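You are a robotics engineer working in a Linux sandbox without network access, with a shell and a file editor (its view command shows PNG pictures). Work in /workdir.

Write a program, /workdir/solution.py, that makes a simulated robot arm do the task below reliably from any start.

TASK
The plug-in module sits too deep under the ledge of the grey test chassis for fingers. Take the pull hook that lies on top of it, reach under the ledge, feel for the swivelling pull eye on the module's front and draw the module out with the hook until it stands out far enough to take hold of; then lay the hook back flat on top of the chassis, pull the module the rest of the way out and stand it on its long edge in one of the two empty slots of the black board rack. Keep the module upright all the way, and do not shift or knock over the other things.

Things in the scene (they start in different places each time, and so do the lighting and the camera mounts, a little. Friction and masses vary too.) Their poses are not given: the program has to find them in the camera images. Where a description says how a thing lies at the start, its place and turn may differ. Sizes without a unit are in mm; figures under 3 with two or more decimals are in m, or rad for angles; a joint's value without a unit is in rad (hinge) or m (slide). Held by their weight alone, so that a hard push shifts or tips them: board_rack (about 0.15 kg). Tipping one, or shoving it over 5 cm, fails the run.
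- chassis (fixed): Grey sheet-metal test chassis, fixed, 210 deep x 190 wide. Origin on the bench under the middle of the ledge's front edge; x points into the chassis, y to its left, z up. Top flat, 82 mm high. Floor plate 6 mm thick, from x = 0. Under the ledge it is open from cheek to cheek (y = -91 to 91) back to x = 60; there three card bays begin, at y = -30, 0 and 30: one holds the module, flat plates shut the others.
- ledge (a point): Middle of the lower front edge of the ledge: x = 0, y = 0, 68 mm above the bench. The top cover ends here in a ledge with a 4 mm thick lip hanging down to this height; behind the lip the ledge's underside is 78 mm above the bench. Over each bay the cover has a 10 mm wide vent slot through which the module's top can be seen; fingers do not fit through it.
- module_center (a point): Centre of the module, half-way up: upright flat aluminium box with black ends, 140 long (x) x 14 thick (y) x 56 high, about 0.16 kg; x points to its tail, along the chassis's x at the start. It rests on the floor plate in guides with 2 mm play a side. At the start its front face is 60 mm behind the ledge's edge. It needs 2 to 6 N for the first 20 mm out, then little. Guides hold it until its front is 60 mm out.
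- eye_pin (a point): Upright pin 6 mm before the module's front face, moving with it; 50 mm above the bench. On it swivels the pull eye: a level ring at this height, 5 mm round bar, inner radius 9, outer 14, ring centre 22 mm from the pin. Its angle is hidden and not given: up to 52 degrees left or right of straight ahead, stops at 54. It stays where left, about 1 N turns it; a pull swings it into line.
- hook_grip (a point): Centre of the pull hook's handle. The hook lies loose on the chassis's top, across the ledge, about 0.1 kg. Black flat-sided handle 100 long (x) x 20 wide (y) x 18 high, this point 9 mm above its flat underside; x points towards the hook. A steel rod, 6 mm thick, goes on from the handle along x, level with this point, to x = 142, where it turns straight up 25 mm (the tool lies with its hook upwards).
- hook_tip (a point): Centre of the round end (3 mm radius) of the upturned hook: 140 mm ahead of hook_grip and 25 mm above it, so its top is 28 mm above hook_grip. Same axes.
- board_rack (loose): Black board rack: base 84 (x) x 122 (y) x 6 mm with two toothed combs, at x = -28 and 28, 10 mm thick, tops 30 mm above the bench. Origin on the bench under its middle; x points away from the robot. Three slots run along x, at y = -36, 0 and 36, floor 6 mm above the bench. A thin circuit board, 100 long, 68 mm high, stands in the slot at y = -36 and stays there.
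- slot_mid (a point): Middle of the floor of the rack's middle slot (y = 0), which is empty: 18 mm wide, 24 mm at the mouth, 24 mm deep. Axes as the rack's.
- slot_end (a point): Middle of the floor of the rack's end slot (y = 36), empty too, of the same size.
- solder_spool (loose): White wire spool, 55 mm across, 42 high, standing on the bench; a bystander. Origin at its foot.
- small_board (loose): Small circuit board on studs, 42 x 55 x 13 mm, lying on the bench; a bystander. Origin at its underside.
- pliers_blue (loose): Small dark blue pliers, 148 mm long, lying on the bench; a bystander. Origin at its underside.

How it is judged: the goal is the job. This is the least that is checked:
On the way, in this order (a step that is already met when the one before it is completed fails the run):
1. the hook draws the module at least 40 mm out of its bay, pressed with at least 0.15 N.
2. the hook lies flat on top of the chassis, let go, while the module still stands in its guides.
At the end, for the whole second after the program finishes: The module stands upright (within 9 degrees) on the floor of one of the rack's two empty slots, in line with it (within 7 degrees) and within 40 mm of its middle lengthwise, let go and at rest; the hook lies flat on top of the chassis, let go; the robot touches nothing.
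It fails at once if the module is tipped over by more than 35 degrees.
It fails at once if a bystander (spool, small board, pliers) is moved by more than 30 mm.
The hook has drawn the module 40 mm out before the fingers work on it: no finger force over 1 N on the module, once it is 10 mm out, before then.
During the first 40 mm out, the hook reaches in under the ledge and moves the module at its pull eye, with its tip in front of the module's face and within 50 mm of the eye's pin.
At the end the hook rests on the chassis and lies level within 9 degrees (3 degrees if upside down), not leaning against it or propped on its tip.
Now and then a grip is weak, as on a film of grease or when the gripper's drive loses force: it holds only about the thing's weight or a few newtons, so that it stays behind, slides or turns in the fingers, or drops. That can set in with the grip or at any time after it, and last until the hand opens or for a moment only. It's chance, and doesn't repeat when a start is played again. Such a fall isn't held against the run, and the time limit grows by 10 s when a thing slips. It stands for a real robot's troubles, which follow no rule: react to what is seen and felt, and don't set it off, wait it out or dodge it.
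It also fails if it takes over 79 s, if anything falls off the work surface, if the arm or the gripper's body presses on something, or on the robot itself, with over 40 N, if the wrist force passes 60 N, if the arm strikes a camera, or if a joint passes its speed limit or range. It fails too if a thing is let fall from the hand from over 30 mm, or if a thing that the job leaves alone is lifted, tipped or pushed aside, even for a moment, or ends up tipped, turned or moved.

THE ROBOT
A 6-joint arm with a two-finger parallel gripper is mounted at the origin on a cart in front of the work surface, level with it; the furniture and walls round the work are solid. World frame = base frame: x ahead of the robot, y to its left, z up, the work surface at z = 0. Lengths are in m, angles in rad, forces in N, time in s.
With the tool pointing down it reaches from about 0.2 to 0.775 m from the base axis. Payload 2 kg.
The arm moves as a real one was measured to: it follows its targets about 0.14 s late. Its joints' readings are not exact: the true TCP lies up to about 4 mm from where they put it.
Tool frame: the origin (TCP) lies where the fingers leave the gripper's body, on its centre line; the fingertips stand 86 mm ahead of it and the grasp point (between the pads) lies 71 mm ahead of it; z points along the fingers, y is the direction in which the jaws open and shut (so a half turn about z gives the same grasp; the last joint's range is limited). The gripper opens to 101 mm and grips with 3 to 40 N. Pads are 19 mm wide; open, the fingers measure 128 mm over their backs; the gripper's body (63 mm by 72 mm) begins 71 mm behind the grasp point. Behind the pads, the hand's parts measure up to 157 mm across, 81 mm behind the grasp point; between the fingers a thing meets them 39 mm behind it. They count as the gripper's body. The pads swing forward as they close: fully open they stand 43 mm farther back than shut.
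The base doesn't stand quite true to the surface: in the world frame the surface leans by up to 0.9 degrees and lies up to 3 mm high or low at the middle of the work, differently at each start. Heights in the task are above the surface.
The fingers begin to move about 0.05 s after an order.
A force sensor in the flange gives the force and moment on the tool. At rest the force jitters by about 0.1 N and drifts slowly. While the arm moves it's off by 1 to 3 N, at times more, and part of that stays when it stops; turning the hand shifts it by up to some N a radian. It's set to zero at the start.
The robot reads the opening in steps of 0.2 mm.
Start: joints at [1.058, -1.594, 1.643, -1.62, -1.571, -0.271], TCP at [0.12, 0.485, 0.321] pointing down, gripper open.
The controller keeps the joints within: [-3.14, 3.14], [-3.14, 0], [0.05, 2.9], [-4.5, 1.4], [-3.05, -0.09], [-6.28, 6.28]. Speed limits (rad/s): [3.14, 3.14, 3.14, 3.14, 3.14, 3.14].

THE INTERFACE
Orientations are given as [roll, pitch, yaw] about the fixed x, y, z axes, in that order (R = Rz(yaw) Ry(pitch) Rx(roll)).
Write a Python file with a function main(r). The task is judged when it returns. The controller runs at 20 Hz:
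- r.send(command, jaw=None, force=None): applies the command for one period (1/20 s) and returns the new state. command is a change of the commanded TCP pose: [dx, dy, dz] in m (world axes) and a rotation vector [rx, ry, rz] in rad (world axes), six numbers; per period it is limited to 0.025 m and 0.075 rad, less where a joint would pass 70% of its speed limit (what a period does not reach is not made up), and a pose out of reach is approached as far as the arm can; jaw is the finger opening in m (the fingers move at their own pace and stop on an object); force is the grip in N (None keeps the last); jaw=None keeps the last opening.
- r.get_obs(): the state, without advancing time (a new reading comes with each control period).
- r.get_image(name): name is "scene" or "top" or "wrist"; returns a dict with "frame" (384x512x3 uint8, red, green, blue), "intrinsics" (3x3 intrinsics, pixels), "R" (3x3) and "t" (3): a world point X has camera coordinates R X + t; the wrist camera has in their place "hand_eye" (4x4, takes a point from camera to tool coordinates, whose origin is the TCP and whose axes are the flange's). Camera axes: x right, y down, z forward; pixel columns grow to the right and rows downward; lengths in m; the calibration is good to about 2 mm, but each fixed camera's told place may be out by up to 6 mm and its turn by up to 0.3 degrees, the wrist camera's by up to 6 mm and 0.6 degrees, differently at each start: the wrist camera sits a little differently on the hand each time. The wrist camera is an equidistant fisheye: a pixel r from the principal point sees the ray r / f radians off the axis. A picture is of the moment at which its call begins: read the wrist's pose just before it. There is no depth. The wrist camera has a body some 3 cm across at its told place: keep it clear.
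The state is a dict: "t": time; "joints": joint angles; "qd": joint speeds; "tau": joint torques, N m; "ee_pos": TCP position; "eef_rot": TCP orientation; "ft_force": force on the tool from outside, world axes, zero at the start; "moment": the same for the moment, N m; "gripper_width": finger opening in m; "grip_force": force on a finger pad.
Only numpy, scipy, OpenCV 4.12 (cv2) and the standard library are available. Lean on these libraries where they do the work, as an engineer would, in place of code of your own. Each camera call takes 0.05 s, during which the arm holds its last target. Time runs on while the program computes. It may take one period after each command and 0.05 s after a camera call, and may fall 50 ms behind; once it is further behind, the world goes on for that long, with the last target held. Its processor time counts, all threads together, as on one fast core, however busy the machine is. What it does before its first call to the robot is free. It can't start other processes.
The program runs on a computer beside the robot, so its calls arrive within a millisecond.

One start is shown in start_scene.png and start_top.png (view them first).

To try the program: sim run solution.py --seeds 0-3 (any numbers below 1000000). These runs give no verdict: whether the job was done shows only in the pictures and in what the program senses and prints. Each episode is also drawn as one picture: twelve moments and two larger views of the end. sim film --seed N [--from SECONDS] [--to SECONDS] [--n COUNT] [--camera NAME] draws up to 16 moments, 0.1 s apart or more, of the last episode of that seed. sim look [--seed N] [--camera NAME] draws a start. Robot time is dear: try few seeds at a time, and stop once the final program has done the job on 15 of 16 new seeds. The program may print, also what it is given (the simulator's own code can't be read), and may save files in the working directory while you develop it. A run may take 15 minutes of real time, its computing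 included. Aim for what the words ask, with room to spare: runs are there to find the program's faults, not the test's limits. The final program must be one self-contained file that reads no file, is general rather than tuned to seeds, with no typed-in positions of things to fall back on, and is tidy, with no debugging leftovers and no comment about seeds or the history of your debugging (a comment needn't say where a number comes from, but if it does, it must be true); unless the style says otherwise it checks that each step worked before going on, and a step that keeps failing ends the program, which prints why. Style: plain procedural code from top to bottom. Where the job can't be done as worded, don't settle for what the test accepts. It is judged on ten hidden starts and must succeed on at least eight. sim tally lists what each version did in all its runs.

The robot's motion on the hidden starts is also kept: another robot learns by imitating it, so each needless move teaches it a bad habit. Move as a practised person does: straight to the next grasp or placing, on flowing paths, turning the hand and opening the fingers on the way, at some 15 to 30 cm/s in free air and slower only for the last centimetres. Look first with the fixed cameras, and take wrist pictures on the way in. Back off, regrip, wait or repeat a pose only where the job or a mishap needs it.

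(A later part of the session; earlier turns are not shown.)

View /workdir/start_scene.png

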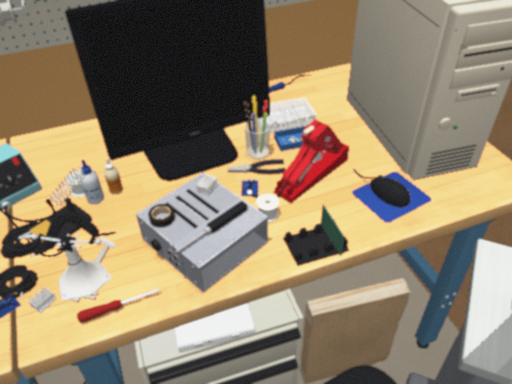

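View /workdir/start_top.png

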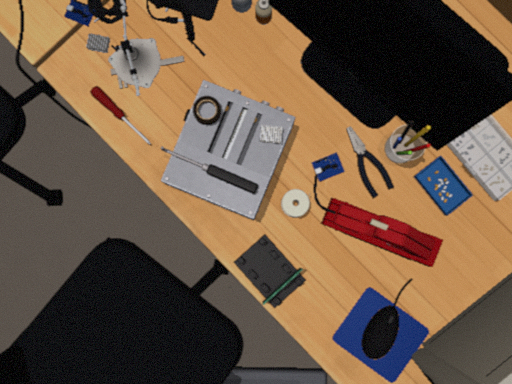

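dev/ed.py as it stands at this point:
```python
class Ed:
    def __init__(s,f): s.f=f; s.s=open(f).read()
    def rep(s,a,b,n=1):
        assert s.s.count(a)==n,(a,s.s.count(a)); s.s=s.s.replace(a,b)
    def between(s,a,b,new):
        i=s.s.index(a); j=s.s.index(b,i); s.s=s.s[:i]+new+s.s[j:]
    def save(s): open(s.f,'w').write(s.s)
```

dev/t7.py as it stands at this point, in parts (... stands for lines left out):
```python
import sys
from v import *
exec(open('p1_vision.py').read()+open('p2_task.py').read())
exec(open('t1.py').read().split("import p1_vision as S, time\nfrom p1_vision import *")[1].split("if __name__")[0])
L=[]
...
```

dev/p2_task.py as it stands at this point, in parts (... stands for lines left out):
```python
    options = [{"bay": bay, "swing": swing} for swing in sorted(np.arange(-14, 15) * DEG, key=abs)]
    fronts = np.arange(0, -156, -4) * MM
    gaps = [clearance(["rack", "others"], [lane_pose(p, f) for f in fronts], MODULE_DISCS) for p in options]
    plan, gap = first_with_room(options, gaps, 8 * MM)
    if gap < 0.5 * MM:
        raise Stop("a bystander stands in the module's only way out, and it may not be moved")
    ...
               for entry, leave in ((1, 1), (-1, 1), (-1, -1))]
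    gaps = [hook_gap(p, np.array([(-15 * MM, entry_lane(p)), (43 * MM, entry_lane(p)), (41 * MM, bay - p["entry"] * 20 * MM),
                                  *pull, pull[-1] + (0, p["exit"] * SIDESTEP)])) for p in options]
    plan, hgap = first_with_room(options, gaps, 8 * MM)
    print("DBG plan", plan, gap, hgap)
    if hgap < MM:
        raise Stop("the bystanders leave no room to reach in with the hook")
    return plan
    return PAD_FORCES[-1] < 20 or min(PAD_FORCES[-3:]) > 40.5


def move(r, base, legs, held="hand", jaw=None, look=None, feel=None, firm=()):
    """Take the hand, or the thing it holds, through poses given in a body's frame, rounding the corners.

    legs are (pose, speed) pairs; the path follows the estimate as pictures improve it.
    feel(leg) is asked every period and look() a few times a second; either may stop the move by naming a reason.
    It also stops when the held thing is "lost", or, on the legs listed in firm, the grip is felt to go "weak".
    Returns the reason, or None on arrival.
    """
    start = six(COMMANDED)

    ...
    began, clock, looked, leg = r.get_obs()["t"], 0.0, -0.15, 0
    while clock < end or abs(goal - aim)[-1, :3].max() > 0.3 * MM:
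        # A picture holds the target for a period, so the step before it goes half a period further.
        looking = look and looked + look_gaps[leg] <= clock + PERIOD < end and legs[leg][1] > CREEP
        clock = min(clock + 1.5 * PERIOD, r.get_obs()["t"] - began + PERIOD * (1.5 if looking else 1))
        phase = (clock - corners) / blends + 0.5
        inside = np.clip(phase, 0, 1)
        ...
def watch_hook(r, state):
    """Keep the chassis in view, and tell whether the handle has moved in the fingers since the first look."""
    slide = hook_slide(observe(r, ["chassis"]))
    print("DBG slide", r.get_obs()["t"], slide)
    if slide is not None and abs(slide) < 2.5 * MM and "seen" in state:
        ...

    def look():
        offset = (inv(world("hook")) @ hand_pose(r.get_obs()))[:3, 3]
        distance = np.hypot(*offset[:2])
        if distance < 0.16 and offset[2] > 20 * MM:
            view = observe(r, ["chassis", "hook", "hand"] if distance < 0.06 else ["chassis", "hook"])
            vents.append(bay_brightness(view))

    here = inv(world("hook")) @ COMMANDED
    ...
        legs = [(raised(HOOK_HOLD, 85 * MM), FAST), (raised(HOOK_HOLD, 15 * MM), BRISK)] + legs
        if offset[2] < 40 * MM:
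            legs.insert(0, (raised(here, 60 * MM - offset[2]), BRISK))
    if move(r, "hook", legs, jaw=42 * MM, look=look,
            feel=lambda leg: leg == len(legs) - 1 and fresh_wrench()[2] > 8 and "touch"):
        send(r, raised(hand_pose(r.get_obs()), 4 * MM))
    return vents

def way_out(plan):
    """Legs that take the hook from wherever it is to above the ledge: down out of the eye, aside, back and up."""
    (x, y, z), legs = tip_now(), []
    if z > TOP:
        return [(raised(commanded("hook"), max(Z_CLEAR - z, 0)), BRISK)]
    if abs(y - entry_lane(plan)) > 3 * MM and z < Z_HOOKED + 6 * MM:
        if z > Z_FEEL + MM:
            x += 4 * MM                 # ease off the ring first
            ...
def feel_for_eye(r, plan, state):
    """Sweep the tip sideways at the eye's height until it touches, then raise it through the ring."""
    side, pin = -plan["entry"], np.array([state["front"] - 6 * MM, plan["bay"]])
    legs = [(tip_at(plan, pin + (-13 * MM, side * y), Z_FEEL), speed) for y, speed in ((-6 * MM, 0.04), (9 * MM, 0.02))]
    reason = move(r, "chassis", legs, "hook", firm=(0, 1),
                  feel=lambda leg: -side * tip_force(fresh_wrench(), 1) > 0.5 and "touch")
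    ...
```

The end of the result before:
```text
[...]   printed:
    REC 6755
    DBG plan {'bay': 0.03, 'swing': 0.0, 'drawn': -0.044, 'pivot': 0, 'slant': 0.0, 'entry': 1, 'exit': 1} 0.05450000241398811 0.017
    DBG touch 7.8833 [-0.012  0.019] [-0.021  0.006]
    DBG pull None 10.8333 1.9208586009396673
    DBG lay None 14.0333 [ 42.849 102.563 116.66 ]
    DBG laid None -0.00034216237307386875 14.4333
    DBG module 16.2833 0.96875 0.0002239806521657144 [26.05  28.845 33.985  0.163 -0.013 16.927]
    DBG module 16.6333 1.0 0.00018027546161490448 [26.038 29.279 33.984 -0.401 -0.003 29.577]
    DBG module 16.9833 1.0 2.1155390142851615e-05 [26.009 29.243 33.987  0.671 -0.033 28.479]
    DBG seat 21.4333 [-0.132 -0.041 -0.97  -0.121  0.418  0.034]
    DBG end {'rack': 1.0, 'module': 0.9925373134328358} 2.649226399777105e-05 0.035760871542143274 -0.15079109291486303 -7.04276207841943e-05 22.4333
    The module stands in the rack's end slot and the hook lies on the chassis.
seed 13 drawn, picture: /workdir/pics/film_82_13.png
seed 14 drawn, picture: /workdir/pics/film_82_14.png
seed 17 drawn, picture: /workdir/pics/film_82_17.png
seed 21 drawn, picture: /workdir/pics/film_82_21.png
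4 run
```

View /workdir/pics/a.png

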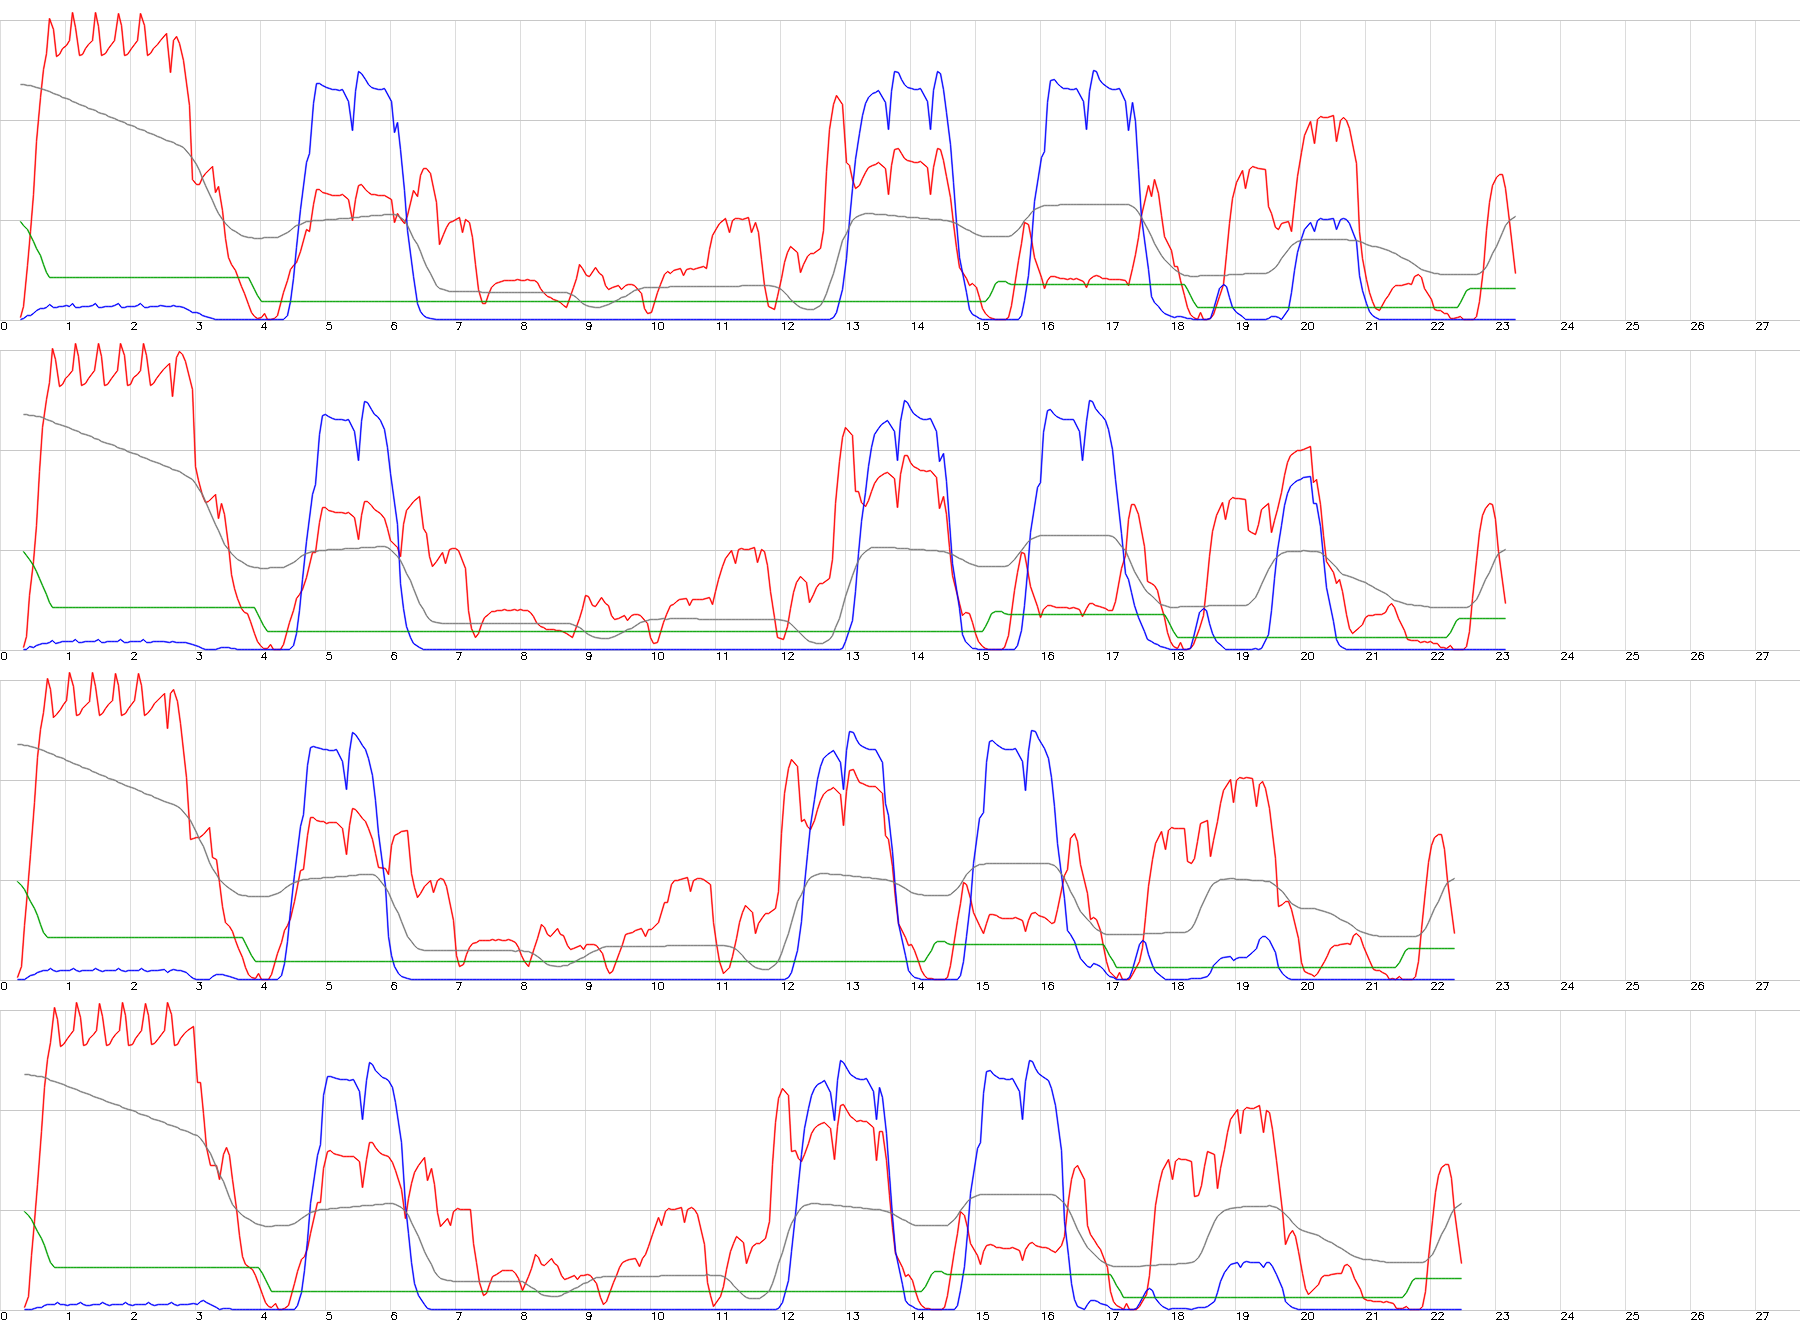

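```bash
cd /workdir/dev && python3 - <<'E'
from ed import Ed
e=Ed('p2_task.py')
e.rep('jaw=None, look=None, feel=None, firm=()):','jaw=None, look=None, within=1.0, feel=None, firm=()):')
e.rep('''    feel(leg) is asked every period and look() a few times a second; either may stop the move by naming a reason.
    It also stops when the held thing is "lost", or, on the legs listed in firm, the grip is felt to go "weak".
    Returns the reason, or None on arrival.
''','''    feel(leg) is asked every period, and look() a few times a second within a given distance of the end;
    either may stop the move by naming a reason. It also stops when the held thing is "lost" or, on the
    legs listed in firm, when the grip is felt to go "weak". Returns the reason, or None on arrival.
''')
e.rep('''        looking = look and looked + look_gaps[leg] <= clock + PERIOD < end and legs[leg][1] > CREEP
''','''        looking = (look and looked + look_gaps[leg] <= clock + PERIOD < end and legs[leg][1] > CREEP
                   and np.linalg.norm(goal[-1, :3] - COMMANDED[:3, 3]) < within)
''')
e.rep('''        distance = np.hypot(*offset[:2])
        if distance < 0.16 and offset[2] > 20 * MM:
            view = observe(r, ["chassis", "hook", "hand"] if distance < 0.06 else ["chassis", "hook"])
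''','''        if offset[2] > 20 * MM:
            view = observe(r, ["chassis", "hook", "hand"] if np.hypot(*offset[:2]) < 0.06 else ["chassis", "hook"])
''')
e.rep('jaw=42 * MM, look=look,\n','jaw=42 * MM, look=look, within=0.17,\n')
e.rep('(9 * MM, 0.02))]','(13 * MM, 0.02))]')
e.rep('''    (x, y, z), legs = tip_now(), []
    if z > TOP:
        return [(raised(commanded("hook"), max(Z_CLEAR - z, 0)), BRISK)]
''','''    (x, y, z), pose, legs = tip_now(), commanded("hook"), []
    if z > TOP or abs(six(pose)[4]) < DIP / 2:      # not at the eye: above the ledge, or just picked off the bench
        if z < TOP and x > -15 * MM and abs(y) < 95 * MM:
            pose = frame(-15 * MM - x, 0, 3 * MM) @ pose
            legs.append((pose, 0.08))
        return legs + [(raised(pose, max(Z_CLEAR - z, 0)), BRISK)]
''')
e.rep('plan, hgap = first','plan, gap = first'); e.rep('plan, gap, hgap)','plan, gap)'); e.rep('if hgap < MM','if gap < MM')
e.save()
E
cat > build.sh <<'E'
cd /workdir/dev; cat p1_vision.py p2_task.py | grep -v 'print("DBG' > ../solution.py
E
sh build.sh; cd ..; python3 -m pyflakes solution.py 2>&1 | head; wc solution.py; awk 'length>120{print FILENAME": "FNR": "length}' solution.py; sed -n '/free room on the bench/,$p' solution.py | head -330
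```

```bash
cd /workdir; sleep 2; sed -n '/^def reach_for_hook/,$p' solution.py
```

```text
 1094  7296 51399 solution.py
solution.py: 139: 124
solution.py: 143: 123
solution.py: 313: 122
solution.py: 399: 122
solution.py: 489: 125
solution.py: 554: 123
solution.py: 754: 121
solution.py: 764: 123
solution.py: 824: 127
solution.py: 827: 126
solution.py: 856: 121
solution.py: 967: 123
# ---------------------------------------------------------------- free room on the bench

MAP_X, MAP_Y = np.arange(-280, 150) * MM, np.arange(-350, 200) * MM     # in the chassis's frame
ROOM = {}
REACH = 128 * MM        # from the fingers to the hook's tip
SIDESTEP = 26 * MM      # takes the tip out from under the ring

# Footprints as discs (x, y, radius): the module about its centre, the hook and fingers about the tip.
MODULE_DISCS = np.array([(x, y, 0) for x in range(-70, 71, 4) for y in (-7, 7)]) * MM
HOOK_DISCS = np.array([(-x, 0, 3 if x < 72 else 10) for x in range(0, 191, 5)]
                      + [(-REACH / MM, y, 12) for y in (-19, 19)]) * MM


def map_room(view):
    """Map the distance to the chassis, to the rack, to the other things on the bench and to the bench's edge."""
    grid = np.stack(np.meshgrid(MAP_X[::2], MAP_Y[::2], [40 * MM], indexing="ij"), -1)[:, :, 0] + (MM / 2, MM / 2, 0)
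    points = carry(POSE["chassis"], grid)
    pixels = project(view, points)
    size = len(MAP_Y), len(MAP_X)
    wood = cv2.resize(woodiness(colours(view, pixels)) * in_sight(view, points, pixels), size)

    def rectangle(T, x, y):
        mask = np.zeros(wood.shape, np.uint8)
        corners = carry(T, np.array([(x, y, 0), (-x, y, 0), (-x, -y, 0), (x, -y, 0)]) * MM)
        return cv2.fillConvexPoly(mask, np.round((corners[:, 1::-1] - (MAP_Y[0], MAP_X[0])) / MM).astype(np.int32), 1) > 0

    _, labels, stats, _ = cv2.connectedComponentsWithStats((wood > 0.8).astype(np.uint8))
    largest = (labels == 1 + np.argmax(stats[1:, cv2.CC_STAT_AREA])).astype(np.uint8)
    border = np.vstack(cv2.findContours(largest, cv2.RETR_EXTERNAL, cv2.CHAIN_APPROX_SIMPLE)[0])
    bench = cv2.fillConvexPoly(np.zeros_like(largest), cv2.convexHull(border), 1)
    things = cv2.erode(bench, np.ones((11, 11))) * (wood < 0.6)
    things = cv2.morphologyEx(things, cv2.MORPH_OPEN, np.ones((5, 5))) > 0
    chassis, rack = frame(105 * MM), POSE["rack"]
    masks = {"chassis": rectangle(chassis, 105, 95), "edge": bench == 0,
             "rack": rectangle(rack, 42, 61) | rectangle(rack @ frame(y=-36 * MM), 50, 2),
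             "others": things & ~rectangle(chassis, 114, 106) & ~rectangle(rack, 48, 67)
                       & ~rectangle(rack @ frame(y=-40 * MM), 60, 14)}
    for name, mask in masks.items():
        ROOM[name] = (cv2.distanceTransform((~mask).astype(np.uint8), cv2.DIST_L2, 0) - 0.5) * MM


def clearance(things, poses, discs):
    """Least gap to the named things of a footprint carried along poses (x, y, yaw)."""
    poses = np.atleast_2d(poses)[:, None]
    cos, sin = np.cos(poses[..., 2]), np.sin(poses[..., 2])
    x = poses[..., 0] + cos * discs[:, 0] - sin * discs[:, 1]
    y = poses[..., 1] + sin * discs[:, 0] + cos * discs[:, 1]
    cells = (np.stack([y - MAP_Y[0], x - MAP_X[0]], -1) / MM).astype(np.float32)
    return min(np.min(cv2.remap(ROOM[name], cells, None, cv2.INTER_LINEAR, borderMode=cv2.BORDER_REPLICATE)
                      - discs[:, 2]) for name in things)


def first_with_room(options, gaps, wanted):
    """The first option that leaves the wanted gap, or else the roomiest, and its gap."""
    gaps = np.array(gaps)
    best = np.argmax(gaps >= min(wanted, gaps.max() - 0.2 * MM))
    return options[best], gaps[best]


def flat(T):
    return six(T)[[0, 1, 5]]


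def standing(pose, lift=0.0):
    """The module upright at (x, y, yaw), at its height on the floor plate plus a lift."""
    return frame(pose[0], pose[1], 34 * MM + lift, yaw=pose[2])


def lane_pose(plan, front):
    """(x, y, yaw) of the module on its way out, swung aside as far as the play in its guides allows."""
    engaged = max(front + 140 * MM - BAY_MOUTH, MM)
    yaw = np.sign(plan["swing"]) * min(abs(plan["swing"]), 4 * MM / engaged)
    x = front + 70 * MM
    return np.array([x, plan["bay"] + (x - BAY_MOUTH - engaged / 2) * np.tan(yaw), yaw])


def pull_point(plan, front):
    """Where the hook's tip is when it has drawn the module's front to x = front."""
    x, y, yaw = lane_pose(plan, front)
    lead = np.sign(plan["swing"]) * np.interp(front, (0, 40 * MM), (20 * DEG, 0))
    return np.array([x, y]) - 76 * MM * heading(yaw) - 28 * MM * heading(yaw + lead)


def entry_lane(plan):
    """The y at which the tip goes in under the ledge, clear of the eye however that is turned."""
    return plan["bay"] + plan["entry"] * 40 * MM


def slant_at(plan, tip):
    """The hook's yaw. In a narrow gap it pivots about the fingers as the tip goes sideways."""
    return plan["slant"] + plan["pivot"] * (tip[1] - plan["bay"]) / REACH


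def hook_gap(plan, corners):
    """The hook's least gap to the things on the bench and to the chassis's cheeks as its tip runs through corners."""
    tips = np.linspace(corners[:-1], corners[1:], 8).reshape(-1, 2)
    slants = slant_at(plan, tips.T)
    mouth = tips[:, 1] - np.maximum(tips[:, 0], 0) * np.tan(slants)
    return min(clearance(["rack", "others"], np.c_[tips, slants], HOOK_DISCS), 87 * MM - abs(mouth).max())


def plan_lane(bay):
    """How to get the hook in and the module out past whatever stands in front of the chassis."""
    options = [{"bay": bay, "swing": swing} for swing in sorted(np.arange(-14, 15) * DEG, key=abs)]
    fronts = np.arange(0, -156, -4) * MM
    gaps = [clearance(["rack", "others"], [lane_pose(p, f) for f in fronts], MODULE_DISCS) for p in options]
    plan, gap = first_with_room(options, gaps, 8 * MM)
    if gap < 0.5 * MM:
        raise Stop("a bystander stands in the module's only way out, and it may not be moved")
    plan["drawn"] = -28 * MM if plan["swing"] else -44 * MM
    pull = [pull_point(plan, front) for front in np.linspace(30 * MM, plan["drawn"], 5)]
    options = [{**plan, "pivot": pivot, "slant": slant, "entry": entry, "exit": leave}
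               for pivot in (0, 1) for slant in sorted(np.arange(-45, 46, 5) * DEG, key=abs)
               for entry, leave in ((1, 1), (-1, 1), (-1, -1))]
    gaps = [hook_gap(p, np.array([(-15 * MM, entry_lane(p)), (43 * MM, entry_lane(p)), (41 * MM, bay - p["entry"] * 20 * MM),
                                  *pull, pull[-1] + (0, p["exit"] * SIDESTEP)])) for p in options]
    plan, gap = first_with_room(options, gaps, 8 * MM)
    if gap < MM:
        raise Stop("the bystanders leave no room to reach in with the hook")
    return plan


def plan_slot():
    """The module's place in the rack's frame: in the end slot, as near its middle as there is room for."""
    spots = [frame(x * MM, 36 * MM, 34 * MM) for x in (0, -7, 7, -14, 14, -21, 21)]
    gaps = [clearance(["chassis", "others"], flat(POSE["rack"] @ spot), MODULE_DISCS) for spot in spots]
    return first_with_room(spots, gaps, 10 * MM)[0]


def plan_stand(start):
    """The nearest place where the module can stand on the bench, with a way to it that is no tighter than the start."""
    shifts = np.stack(np.meshgrid(np.arange(-20, 71, 5) * MM, np.arange(-120, 81, 5) * MM,
                                  np.arange(-75, 76, 15) * DEG), -1).reshape(-1, 3)
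    middle, things = np.array([(-12, 0, 0), (12, 0, 0)]) * MM, ["chassis", "rack", "others"]
    wanted = min(4 * MM, clearance(things, start, MODULE_DISCS) - 0.1 * MM)
    for shift in shifts[np.argsort(np.linalg.norm(shifts * (1, 1, 0.1), axis=1))]:
        spot = start + shift
        if (clearance(["edge"], spot, middle) > 8 * MM and clearance(things, spot, MODULE_DISCS) > 4 * MM
                and clearance(things, np.linspace(start, spot, 8), MODULE_DISCS) > wanted):
            return spot
    raise Stop("the module has slipped and there is nowhere to stand it for a new grip")


# ---------------------------------------------------------------- motion and touch

WRENCHES, PAD_FORCES = [], []   # what was felt in every period so far
ACCELERATION, TURN_RATE = 0.9, 1.15
FAST, BRISK, SLOW, CREEP = 0.28, 0.15, 0.04, 0.008      # m/s
WIDTH = {"hook": 20 * MM, "module": 14 * MM}
FLANGE = np.array([0, 0, 0.31])     # the force sensor in the hand's frame
UP = np.array([0, 0, 1.0])


def send(r, pose, jaw=None):
    """Command the hand towards a pose for one period, inside the controller's step limits."""
    old, new = COMMANDED @ inv(HAND_IN_TOOL), pose @ inv(HAND_IN_TOOL)
    shift, turn = new[:3, 3] - old[:3, 3], Rotation.from_matrix(new[:3, :3] @ old[:3, :3].T).as_rotvec()
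    share = 1 / max(1, np.linalg.norm(shift) / 0.024, np.linalg.norm(turn) / 0.074)
    old[:3, 3] += share * shift
    old[:3, :3] = Rotation.from_rotvec(share * turn).as_matrix() @ old[:3, :3]
    COMMANDED[:] = old @ HAND_IN_TOOL
    obs = r.send(share * np.r_[shift, turn], jaw=jaw, force=40)
    WRENCHES.append(np.r_[obs["ft_force"], obs["moment"]])
    PAD_FORCES.append(obs["grip_force"])
    return obs


def hold(r, seconds, jaw=None):
    for _ in range(round(seconds / PERIOD)):
        obs = send(r, COMMANDED, jaw)
    return obs


def fresh_wrench():
    """What has been added to the force and moment in the last third of a second; this cancels the sensor's drift."""
    return WRENCHES[-1] - np.median(WRENCHES[-9:-4], axis=0)


def tip_force(wrench, axis):
    """Force on the hook's tip along the chassis's x (axis 0) or y (axis 1), from the moment, which is the finer signal."""
    lever = COMMANDED[:3, :3] @ (carry(POSE["hook"], TIP) - FLANGE)
    per_newton = np.cross(lever, POSE["chassis"][:3, axis])
    weights = per_newton * (1, 1, 3 if axis else 0)     # a push from the side shows best about the upright
    return wrench[..., 3:] @ weights / (per_newton @ weights)


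def grip_unsound():
    """A sound grip keeps a steady pad force, a little below the one ordered."""
    return PAD_FORCES[-1] < 20 or min(PAD_FORCES[-3:]) > 40.5


def move(r, base, legs, held="hand", jaw=None, look=None, within=1.0, feel=None, firm=()):
    """Take the hand, or the thing it holds, through poses given in a body's frame, rounding the corners.

    legs are (pose, speed) pairs; the path follows the estimate as pictures improve it.
    feel(leg) is asked every period, and look() a few times a second within a given distance of the end;
    either may stop the move by naming a reason. It also stops when the held thing is "lost" or, on the
    legs listed in firm, when the grip is felt to go "weak". Returns the reason, or None on arrival.
    """
    start = six(COMMANDED)

    def targets():
        to_hand = np.eye(4) if held == "hand" else inv(POSE[held])
        poses = np.array([start] + [six(world(base) @ pose @ to_hand) for pose, _ in legs])
        poses[:, 5] = np.unwrap(poses[:, 5])
        return poses

    goal = aim = targets()
    spans = np.diff(goal, axis=0)
    durations = np.maximum(np.linalg.norm(spans[:, :3], axis=1) / [speed for _, speed in legs],
                           np.linalg.norm(spans[:, 3:], axis=1) / TURN_RATE) + 1e-3
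    rates = np.pad(spans / durations[:, None] * (1, 1, 1, 0.25, 0.25, 0.25), ((1, 1), (0, 0)))
    blends = np.maximum(np.linalg.norm(np.diff(rates, axis=0), axis=1) / ACCELERATION, 0.15)
    durations = np.maximum(durations, (blends[:-1] + blends[1:]) / 2)
    corners = blends[0] / 2 + np.r_[0, np.cumsum(durations)]
    end = corners[-1] + blends[-1] / 2
    look_gaps = np.where(np.linalg.norm(spans[:, 3:], axis=1) / durations > 0.8, 0.6, 0.28)
    began, clock, looked, leg = r.get_obs()["t"], 0.0, -0.15, 0
    while clock < end or abs(goal - aim)[-1, :3].max() > 0.3 * MM:
        # A picture holds the target for a period, so the step before it goes half a period further.
        looking = (look and looked + look_gaps[leg] <= clock + PERIOD < end and legs[leg][1] > CREEP
                   and np.linalg.norm(goal[-1, :3] - COMMANDED[:3, 3]) < within)
        clock = min(clock + 1.5 * PERIOD, r.get_obs()["t"] - began + PERIOD * (1.5 if looking else 1))
        phase = (clock - corners) / blends + 0.5
        inside = np.clip(phase, 0, 1)
        ramps = blends * (inside ** 3 - inside ** 4 / 2 + np.maximum(phase - 1, 0))
        aim = aim + 0.35 * (goal - aim)
        obs = send(r, frame(*(start + (-np.diff(ramps) / durations) @ np.diff(aim, axis=0))), jaw)
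        leg = np.searchsorted(corners[1:-1], clock - LAG)
        if held != "hand" and obs["gripper_width"] < WIDTH[held] - 5 * MM:
            return "lost"
        if leg in firm and grip_unsound():
            return "weak"
        reason = feel and feel(leg)
        if not reason and len(WRENCHES) > 9 and np.linalg.norm(fresh_wrench()[:3]) > 35:
            send(r, hand_pose(obs))
            raise Stop("the hand has run into something")
        if not reason and looking:
            looked, reason = clock, look()
            goal = targets()
        if reason:
            return reason
    return None


def raised(pose, height):
    return frame(z=height) @ pose


def commanded(name="hand"):
    """Where, in the chassis's frame, the hand or the thing it holds is being sent."""
    return inv(POSE["chassis"]) @ COMMANDED @ (np.eye(4) if name == "hand" else POSE[name])


def observe(r, names):
    """Take a wrist picture and refine the estimate of the named bodies."""
    view = snap(r, "wrist")
    loosen("chassis", 0.3, 0.02)
    view["fits"] = fit(view, names, 3)
    return view


def grip(r, name):
    """Close on a thing. If it is there it now moves with the hand, squared up by the pads."""
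    obs = hold(r, 0.15, jaw=0.0)
    for _ in range(20):
        previous, obs = obs, hold(r, PERIOD)
        if abs(obs["gripper_width"] - previous["gripper_width"]) < 0.1 * MM:
            break
    if abs(obs["gripper_width"] - WIDTH[name]) > 3 * MM:
        return False
    x, _, z, _, pitch, _ = six(inv(hand_pose(obs)) @ world(name))
    place(name, "hand", frame(x, 0, z, pitch=pitch), (0.05, 0.4, 0.05), (0.05, 0.05, 0.3))
    return True


def release(r, name, floor):
    """Open the hand; the thing then stands level on a floor at the given height."""
    hold(r, 0.1)
    x, y, yaw = flat(commanded(name))
    hold(r, 0.25, jaw=WIDTH[name] + 18 * MM)
    height = floor + BOXES[name][1][2] * MM
    place(name, "chassis", frame(x, y, height, yaw=yaw), (1, 1, 0.3), (0.2, 0.2, 1))


def lower_until_touch(r, base, pose, name, newtons):
    """Set down a thing that may have shifted in the fingers."""
    legs = [(raised(pose, -3 * MM), CREEP)]
    if (inv(world(base) @ pose) @ COMMANDED @ POSE[name])[2, 3] > 6 * MM:
        legs.insert(0, (raised(pose, 4 * MM), 0.025))
    reason = move(r, base, legs, name, feel=lambda leg: fresh_wrench()[2] > newtons and "touch")
    if reason == "touch":
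        send(r, hand_pose(r.get_obs()))
        return None
    return reason


# ---------------------------------------------------------------- work with the hook

GRASPABLE = -24 * MM                            # the module's front, out far enough for the fingers
HOOK_HOLD = frame(TIP[0] - REACH, 0, -5.5 * MM)   # the fingertips on the handle, at the hook's centre of mass
DIP = 3 * DEG                                   # nose down, so that the tip can go low with the handle clear
Z_FREE, Z_UNDER, Z_FEEL, Z_HOOKED, Z_CLEAR = np.array([34, 38, 53.5, 58, 132]) * MM     # heights of the tip


def tip_at(plan, xy, z):
    return frame(*xy, z, pitch=DIP, yaw=slant_at(plan, xy)) @ frame(*-TIP)


def tip_now():
    return carry(commanded("hook"), TIP)


def hook_slide(view):
    """How far ahead of its estimated place the black handle is seen to end; None if it is not seen."""
    end = black_edge(view, "hook", 22, 110, 6.5, 1)
    return None if end is None else (end - 50) * MM


def watch_hook(r, state):
    """Keep the chassis in view, and tell whether the handle has moved in the fingers since the first look."""
    slide = hook_slide(observe(r, ["chassis"]))
    if slide is not None and abs(slide) < 2.5 * MM and "seen" in state:
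        return None
    POSE["hook"] = POSE["hook"] @ frame(slide or 0.0)
    if slide is None or "seen" in state:
        state["askew"] = True
        return "slipped"
    state["seen"] = True
    return None
```

```text
def reach_for_hook(r):
    """Come down over the handle, refining the estimate. Returns what the vent slots showed on the way."""
    vents = []

    def look():
        offset = (inv(world("hook")) @ hand_pose(r.get_obs()))[:3, 3]
        if offset[2] > 20 * MM:
            view = observe(r, ["chassis", "hook", "hand"] if np.hypot(*offset[:2]) < 0.06 else ["chassis", "hook"])
            vents.append(bay_brightness(view))

    here = inv(world("hook")) @ COMMANDED
    offset = (inv(HOOK_HOLD) @ here)[:3, 3]
    legs = [(HOOK_HOLD, SLOW)]
    if abs(offset[1]) > 6 * MM or abs(offset[2]) > 20 * MM:
        legs = [(raised(HOOK_HOLD, 85 * MM), FAST), (raised(HOOK_HOLD, 15 * MM), BRISK)] + legs
        if offset[2] < 40 * MM:
            legs.insert(0, (raised(here, 60 * MM - offset[2]), BRISK))
    if move(r, "hook", legs, jaw=42 * MM, look=look, within=0.17,
            feel=lambda leg: leg == len(legs) - 1 and fresh_wrench()[2] > 8 and "touch"):
        send(r, raised(hand_pose(r.get_obs()), 4 * MM))
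    return vents


def way_out(plan):
    """Legs that take the hook from wherever it is to above the ledge: down out of the eye, aside, back and up."""
    (x, y, z), pose, legs = tip_now(), commanded("hook"), []
    if z > TOP or abs(six(pose)[4]) < DIP / 2:      # not at the eye: above the ledge, or just picked off the bench
        if z < TOP and x > -15 * MM and abs(y) < 95 * MM:
            pose = frame(-15 * MM - x, 0, 3 * MM) @ pose
            legs.append((pose, 0.08))
        return legs + [(raised(pose, max(Z_CLEAR - z, 0)), BRISK)]
    if abs(y - entry_lane(plan)) > 3 * MM and z < Z_HOOKED + 6 * MM:
        if z > Z_FEEL + MM:
            x += 4 * MM                 # ease off the ring first
            legs.append((tip_at(plan, (x, y), z - 2 * MM), SLOW))
        z, aside = (Z_FREE, y + plan["exit"] * SIDESTEP) if x < -15 * MM else (Z_UNDER, entry_lane(plan))
        legs += [(tip_at(plan, (x, y), z), 0.08), (tip_at(plan, (x, aside), z), 0.07)]
        y = aside
    if x > -15 * MM:
        x = -15 * MM
        legs.append((tip_at(plan, (x, y), z), 0.1))
    return legs + [(tip_at(plan, (x, y), Z_CLEAR), FAST)]


def feel_for_eye(r, plan, state):
    """Sweep the tip sideways at the eye's height until it touches, then raise it through the ring."""
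    side, pin = -plan["entry"], np.array([state["front"] - 6 * MM, plan["bay"]])
    legs = [(tip_at(plan, pin + (-13 * MM, side * y), Z_FEEL), speed) for y, speed in ((-6 * MM, 0.04), (13 * MM, 0.02))]
    reason = move(r, "chassis", legs, "hook", firm=(0, 1),
                  feel=lambda leg: -side * tip_force(fresh_wrench(), 1) > 0.5 and "touch")
    if reason != "touch":
        return reason or "missed"
    tip = tip_now()[:2]
    rings = pin - 22 * MM * heading(np.arange(-54, 55) * DEG).T
    rings = rings[side * (rings[:, 1] - tip[1]) >= min(6 * MM, np.max(side * (rings[:, 1] - tip[1])))]
    ring = rings[np.argmin(abs(np.linalg.norm(rings - tip, axis=1) - 16 * MM))]
    ring = tip + 16 * MM * (ring - tip) / np.linalg.norm(ring - tip)
    legs = [(tip_at(plan, tip, Z_UNDER), 0.06), (tip_at(plan, ring, Z_UNDER), 0.06), (tip_at(plan, ring, Z_HOOKED), 0.035)]
    return move(r, "chassis", legs, "hook", look=lambda: watch_hook(r, state), firm=(0, 1, 2),
                feel=lambda leg: leg == 2 and fresh_wrench()[2] < -3 and "missed")


def pull(r, plan, state):
    """Draw the module out. Its connector must be felt to hold back at first, or the hook is not in the eye."""
    start, idle, first = state["front"], np.median(WRENCHES[-6:], axis=0), len(WRENCHES)
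    fronts = np.linspace(max(start - 24 * MM, plan["drawn"]), plan["drawn"], 5)
    legs = [(tip_at(plan, pull_point(plan, front), Z_HOOKED), 0.1 if i else 0.05) for i, front in enumerate(fronts)]

    def feel(leg):
        tugs = tip_force(np.array(WRENCHES[first:]) - idle, 0)
        if leg > 0 and start > BAY_MOUTH - 8 * MM and np.sum(tugs > 0.7) < 3:
            return "missed"
        return tugs[-1] > 15 and "jammed"

    reason = move(r, "chassis", legs, "hook", look=lambda: watch_hook(r, state), feel=feel, firm=(0,))
    if reason != "missed":
        state["front"] = min(start, tip_now()[0] + 34 * MM)
    return reason


def draw_module(r, plan, state):
    """From the hook in hand to the module standing out. Returns what went wrong, if anything."""
    inner = np.array([state["front"] - 17 * MM, entry_lane(plan)])
    outer = np.array([min(inner[0], -15 * MM), inner[1]])
    legs = way_out(plan) + [(tip_at(plan, outer, Z_CLEAR), FAST), (tip_at(plan, outer, Z_FEEL), BRISK),
                            (tip_at(plan, inner, Z_FEEL), 0.1)]
    for _ in range(2):
        reason = move(r, "chassis", legs, "hook", look=lambda: watch_hook(r, state), firm=range(len(legs)))
        reason = reason or feel_for_eye(r, plan, state) or pull(r, plan, state)
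        if reason != "missed":
            break
        print("The hook missed the eye.")
        legs = [(tip_at(plan, tip_now()[:2], Z_UNDER), 0.06), (tip_at(plan, inner, Z_UNDER), 0.08),
                (tip_at(plan, inner, Z_FEEL), 0.05)]
    return reason


def lay_hook_back(r, plan, state, rest):
    """Free the hook and lay it on the chassis's top. Returns False if it was lost on the way."""
    def feel(leg):
        (x, _, z), wrench = tip_now(), fresh_wrench()
        if leg >= len(out):
            return leg == len(legs) - 1 and wrench[2] > 5 and "touch"
        aside = plan["exit"] if x < -15 * MM else plan["entry"]
        held_back = z < Z_UNDER + 4 * MM and -aside * tip_force(wrench, 1) > 0.9
        held_down = Z_HOOKED + 6 * MM < z < Z_CLEAR - 5 * MM and x < 0 and tip_force(wrench, 0) < -1.2
        return (held_back or held_down) and "caught"

    for _ in range(5):
        pose, out, legs = commanded("hook"), [], []
        if np.linalg.norm((pose - rest)[:2, 3]) < 15 * MM:
            rest = frame(*pose[:2, 3], rest[2, 3], yaw=flat(pose)[2])
        else:
            out = way_out(plan)
            legs = out + [(raised(rest, 16 * MM), FAST)]
        if "askew" in state or grip_unsound():      # carry it higher and feel for the top
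            legs = [(raised(p, 15 * MM) if p[2, 3] > TOP else p, speed) for p, speed in legs]
            reason = (legs and move(r, "chassis", legs, "hook", feel=feel)) or lower_until_touch(r, "chassis", rest, "hook", 4)
        else:
            legs.append((raised(rest, 0.7 * MM), SLOW))
            reason = move(r, "chassis", legs, "hook", look=lambda: watch_hook(r, state), feel=feel, firm=range(len(legs) - 1))
        if reason == "caught":                      # the tip is higher than it was thought to be
            POSE["hook"] = POSE["hook"] @ HOOK_HOLD @ frame(pitch=-2.5 * DEG) @ inv(HOOK_HOLD)
            move(r, "chassis", [(tip_at(plan, tip_now()[:2], Z_UNDER), BRISK)], "hook")
        elif reason not in ("slipped", "weak"):
            break
        state["askew"] = True
    else:
        raise Stop("the hook does not come free of the eye")
    if reason == "lost":
        return False
    if reason == "touch":
        send(r, hand_pose(r.get_obs()))
    release(r, "hook", TOP)
    slide = hook_slide(snap(r, "wrist"))
    if slide is not None:
        POSE["hook"] = POSE["hook"] @ frame(slide)
    return slide is not None and abs(slide) < 30 * MM


def search_for_hook(r):
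    """Rise clear and look for the hook, on the chassis and then on the bench, round where it was last held."""
    x, y, yaw = flat(commanded())
    lookout = frame(x, y, 0.21, yaw=yaw) @ frame(-40 * MM)
    move(r, "chassis", [(frame(x, y, 0.16, yaw=yaw), BRISK), (lookout, BRISK)], jaw=42 * MM)
    view = observe(r, ["chassis"])
    xs, ys = (np.arange(-150, 151, 3) * MM + centre for centre in (x, y))
    if find_hook(view, xs, ys, TOP) and POSE["hook"][0, 3] > 0:
        return
    if find_hook(view, xs, ys, 0.0) and clearance(["edge"], flat(POSE["hook"]), np.array([(HOOK_HOLD[0, 3], 0, 0)])) > 0:
        return
    raise Stop("the hook slipped from the fingers and is not to be found")


# ---------------------------------------------------------------- work with the module

def module_end(view, end, start=44):
    """How far the module's front (end -1) or tail (end 1) is from its estimated place along it; None if unseen."""
    edge = black_edge(view, "module", end * start, end * 110, 28, -1)
    return None if edge is None else (edge - end * 62) * MM


def visible_end(view):
    """The module's end that the camera should see: the tail (1) for choice, else the front (-1); 0 if neither."""
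    for end in (1, -1):
        points = carry(world("module"), np.array([(end * 56, 0, 28), (end * 74, 0, 28)]) * MM)
        if np.all(in_sight(view, points, project(view, points)) & ~behind_chassis(view, points)):
            return end
    return 0


def in_bay(pose):
    """Whether the tail of the module at (x, y, yaw) is still over the floor plate."""
    tail = pose[:2] + 70 * MM * heading(pose[2])
    return tail[0] > 0 and abs(tail[1]) < 91 * MM


def module_hold():
    """The fingertips on the module's top, over its centre or as near to it as the ledge allows."""
    x, _, yaw = flat(POSE["module"])
    return frame(min(0, (-16 * MM - x) / np.cos(yaw)), 0, 12 * MM)


def reach_for_module(r, plan, front):
    """Rise from the hook and come down over the module's front. Returns the x at which that is seen, or None."""
    fronts = []

    def guess(swing):
        pose = lane_pose({**plan, "swing": swing}, front)
        place("module", "chassis", standing(pose), (0.5, 2.5, 0.3), (0.3, 0.1, 2))

    def try_swing(view, swing):
        guess(swing)
        return fit(view, ["module"], 3)["module"]

    def look():
        view = observe(r, ["chassis"])
        above = six(inv(world("module")) @ POSE["hand"])
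        if abs(above[1]) > 12 * MM or abs(above[5]) > 25 * DEG:
            return
        share = fit(view, ["module"], 3)["module"]
        if share < 0.75 and not fronts:     # it may have been left anywhere within the play of its guides
            share = try_swing(view, max(np.array([0, -3, 3, -6, 6]) * DEG, key=lambda swing: try_swing(view, swing)))
        shift = module_end(view, -1, (POSE["module"][0, 3] + 12 * MM) / MM)
        if shift is not None and share > 0.45:
            fronts.append(POSE["module"][0, 3] + shift - 70 * MM)

    def feel(leg):
        return leg > 1 and ("unseen" if not fronts and commanded()[2, 3] < TOP else fresh_wrench()[2] > 8 and "touch")

    guess(plan["swing"])
    grasp, here = module_hold(), commanded()
    clear = inv(POSE["module"]) @ raised(here, max(TOP + 36 * MM - here[2, 3], 0))
    legs = [(clear, BRISK), (raised(grasp, 72 * MM), FAST), (raised(grasp, 20 * MM), BRISK), (grasp, 0.06)]
    reason = move(r, "module", legs, jaw=36 * MM, look=look, feel=feel)
    if reason == "unseen":
        hold(r, 0.15)
        look()
        if not fronts:
            return None
        reason = move(r, "module", legs[2:], look=look, feel=lambda leg: feel(leg + 2))
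    if reason == "touch":
        send(r, raised(hand_pose(r.get_obs()), 4 * MM))
    POSE["module"] = POSE["module"] @ frame(np.median(fronts) + 70 * MM - POSE["module"][0, 3])
    return np.median(fronts)


def carry_legs(plan, slot):
    """Legs, in the chassis's frame, out of the bay, round the chassis's corner and to above the slot."""
    start, goal = flat(commanded("module")), flat(slot)
    legs, front = [], start[0] - 70 * MM
    if in_bay(start):
        fronts = [f for f in np.arange(-36, -70, -6) * MM if f < front - 2 * MM and plan["swing"]] + [-152 * MM]
        legs = [(standing(lane_pose(plan, f), 1.5 * MM), BRISK) for f in fronts]
        legs.insert(0, (standing(lane_pose(plan, front - 3 * MM), 1.5 * MM), SLOW))
        start = lane_pose(plan, fronts[-1])
    way = [start, goal]
    if clearance(["chassis"], np.linspace(start, goal, 30)[3:-1], MODULE_DISCS) < 7 * MM:
        yaw = (start[2] + goal[2]) / 2
        way.insert(1, np.r_[np.array([-14 * MM, np.sign(goal[1]) * 108 * MM]) - 70 * MM * heading(yaw), yaw])
    swept = np.linspace(way[:-1], way[1:], 20).reshape(-1, 3)
    lift = 36 * MM if clearance(["others"], swept, MODULE_DISCS) > 12 * MM else 56 * MM
    return legs + [(standing(pose, lift), 0.2) for pose in way]


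def watch_module(r, state):
    """Keep the rack in view, and tell whether the module has moved in the fingers."""
    loosen("rack", (0.6, 0.6, 0.1), 0.03)
    view = observe(r, ["chassis", "rack"] if "slipped" in state else ["chassis", "rack", "module"])
    end = visible_end(view)
    if "slipped" in state or not end:
        return None
    shift = module_end(view, end)
    if shift is None or abs(shift) > 6 * MM or abs(shift - state.setdefault(end, shift)) > 2 * MM:
        state["slipped"] = True
        return "slipped"
    return None


def seat_module(r, slot, state):
    """Lower the module to the slot's floor. If it catches on the step in the slot's mouth, try a little to either side."""
    for nudge in (0, 1.5 * MM, -1.5 * MM):
        target = slot @ frame(y=nudge)
        legs = [(raised(target, 13 * MM), 0.035), (raised(target, 3.5 * MM), 0.05), (raised(target, -3 * MM), CREEP)]
        if nudge:
            legs.insert(0, (raised(target, 24 * MM), SLOW))
        reason = "slipped" in state or move(
            r, "rack", legs, "module", look=lambda: watch_module(r, state),
            feel=lambda leg: fresh_wrench()[2] > (3 if leg == len(legs) - 1 else 6) and "touch")
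        if "slipped" in state:
            return lower_until_touch(r, "rack", target, "module", 10)
        if reason != "touch":
            return reason
        send(r, hand_pose(r.get_obs()))
        if (inv(POSE["rack"] @ slot) @ commanded("module"))[2, 3] < 8 * MM:
            return None
        print("The module caught in the slot's mouth; trying again.")
    raise Stop("the module does not go into the slot")


def carry_module(r, plan):
    """From the module in hand to the module on the slot's floor. Returns what went wrong, if anything."""
    slot, state = plan_slot(), {}
    legs = [(inv(POSE["rack"]) @ pose, speed) for pose, speed in carry_legs(plan, POSE["rack"] @ slot)]
    legs.append((raised(slot, 29 * MM), 0.08))
    reason = move(r, "rack", legs, "module", look=lambda: watch_module(r, state), firm=range(len(legs)))
    if reason in ("weak", "slipped") and clearance(["rack"], flat(commanded("module")), MODULE_DISCS) < 0:
        state["slipped"] = True         # already over the rack, so the slot is the nearest place to set it down
        reason = move(r, "rack", [(raised(slot, 34 * MM), 0.06)], "module")
    return reason or seat_module(r, slot, state)


def set_module_down(r, plan):
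    """After a slip, put the module where it stands by itself: back in its guides, or else on the bench."""
    pose = flat(commanded("module"))
    if in_bay(pose - (12 * MM, 0, 0)):
        fronts = np.r_[np.arange(pose[0] - 60 * MM, plan["drawn"], 10 * MM), max(pose[0] - 70 * MM, plan["drawn"])]
        return move(r, "chassis", [(standing(lane_pose(plan, f), 0.3 * MM), 0.08) for f in fronts], "module")
    legs = []
    if in_bay(pose + (8 * MM, 0, 0)):
        pose = lane_pose(plan, -152 * MM)
        legs = [(standing(pose, 1.5 * MM), 0.08)]
    spot = standing(plan_stand(pose), -6 * MM)
    height = commanded("module")[2, 3] - spot[2, 3]
    legs += [(raised(spot, height), 0.12), (raised(spot, min(height, 15 * MM)), 0.07)]
    return move(r, "chassis", legs, "module") or lower_until_touch(r, "chassis", spot, "module", 10)


def regrip_module(r):
    """Let go, see where the module stands and bring the open fingers to the best hold."""
    inside = in_bay(flat(commanded("module")) if PARENT["module"] == "hand" else flat(POSE["module"]))
    if PARENT["module"] == "hand":
        release(r, "module", 6 * MM if inside else 0.0)
    loosen("module", (0, 2 if inside else 4, 0), (0, 0, 1 if inside else 3))
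    view = observe(r, ["chassis", "module"])
    end = -1 if inside else visible_end(view)
    shift = module_end(view, end, (POSE["module"][0, 3] + 8 * MM) / MM if inside else 25) if end else None
    if shift is None or not (inside or view["fits"]["module"] > 0.4):
        raise Stop("the module slipped from the fingers and no longer stands where it can be taken")
    POSE["module"] = POSE["module"] @ frame(shift)
    move(r, "module", [(module_hold(), 0.08)], jaw=32 * MM)


# ---------------------------------------------------------------- the job

def do_job(r):
    # Find everything with the top camera; the wrist camera refines it on the way in.
    COMMANDED[:] = hand_pose(r.get_obs())
    top = snap(r, "top")
    find_chassis_and_rack(top)
    if not find_hook(top, np.arange(-30, 240, 3) * MM, np.arange(-125, 125, 3) * MM, TOP):
        raise Stop("the hook does not lie on the chassis")
    map_room(top)
    vents = [bay_brightness(top)] + reach_for_hook(r)
    plan = plan_lane(BAYS[np.argmax(np.sum(vents, axis=0))])
    rest, front = POSE["hook"].copy(), BAY_MOUTH

    # Draw the module out with the hook and lay the hook back.
    for _ in range(5):
        state, reason = {"front": front}, None
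        if not grip(r, "hook"):
            reason = "lost"
        elif front > GRASPABLE:
            reason = draw_module(r, plan, state)
        if reason == "lost" or not lay_hook_back(r, plan, state, rest):
            reason = "lost"
            search_for_hook(r)
        if state["front"] <= GRASPABLE and POSE["hook"][2, 3] > TOP:
            seen = reach_for_module(r, plan, state["front"])
            if seen is not None and seen < GRASPABLE + 4 * MM:
                break
            reason, state["front"] = "the module does not stand out", BAY_MOUTH if seen is None else seen
        print(f"Taking a new grip on the hook ({reason}).")
        front = state["front"]
        reach_for_hook(r)
    else:
        raise Stop("the hook keeps failing to draw the module out")

    # Pull the module the rest of the way out and stand it in the rack.
    for _ in range(5):
        if grip(r, "module"):
            reason = carry_module(r, plan)
            if not reason:
                break
            print(f"Taking a new grip on the module ({reason}).")
            if reason != "lost":
                set_module_down(r, plan)
        else:
            hold(r, 0.3, jaw=36 * MM)
        regrip_module(r)
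    else:
        raise Stop("the module keeps slipping")

    # Let go, rise clear and check the result.
    release(r, "module", 6 * MM)
    move(r, "chassis", [(raised(commanded(), 60 * MM), BRISK)])
    view = observe(r, ["rack", "module"])
    x, y, yaw = flat(inv(POSE["rack"]) @ POSE["module"])
    if view["fits"]["module"] < 0.5 or abs(y - 36 * MM) > 4 * MM:
        raise Stop("the module does not stand in the slot")
    print("The module stands in the rack's end slot and the hook lies on the chassis.")


def main(r):
    try:
        do_job(r)
    except Stop as reason:
        print("Stopped:", reason)
```

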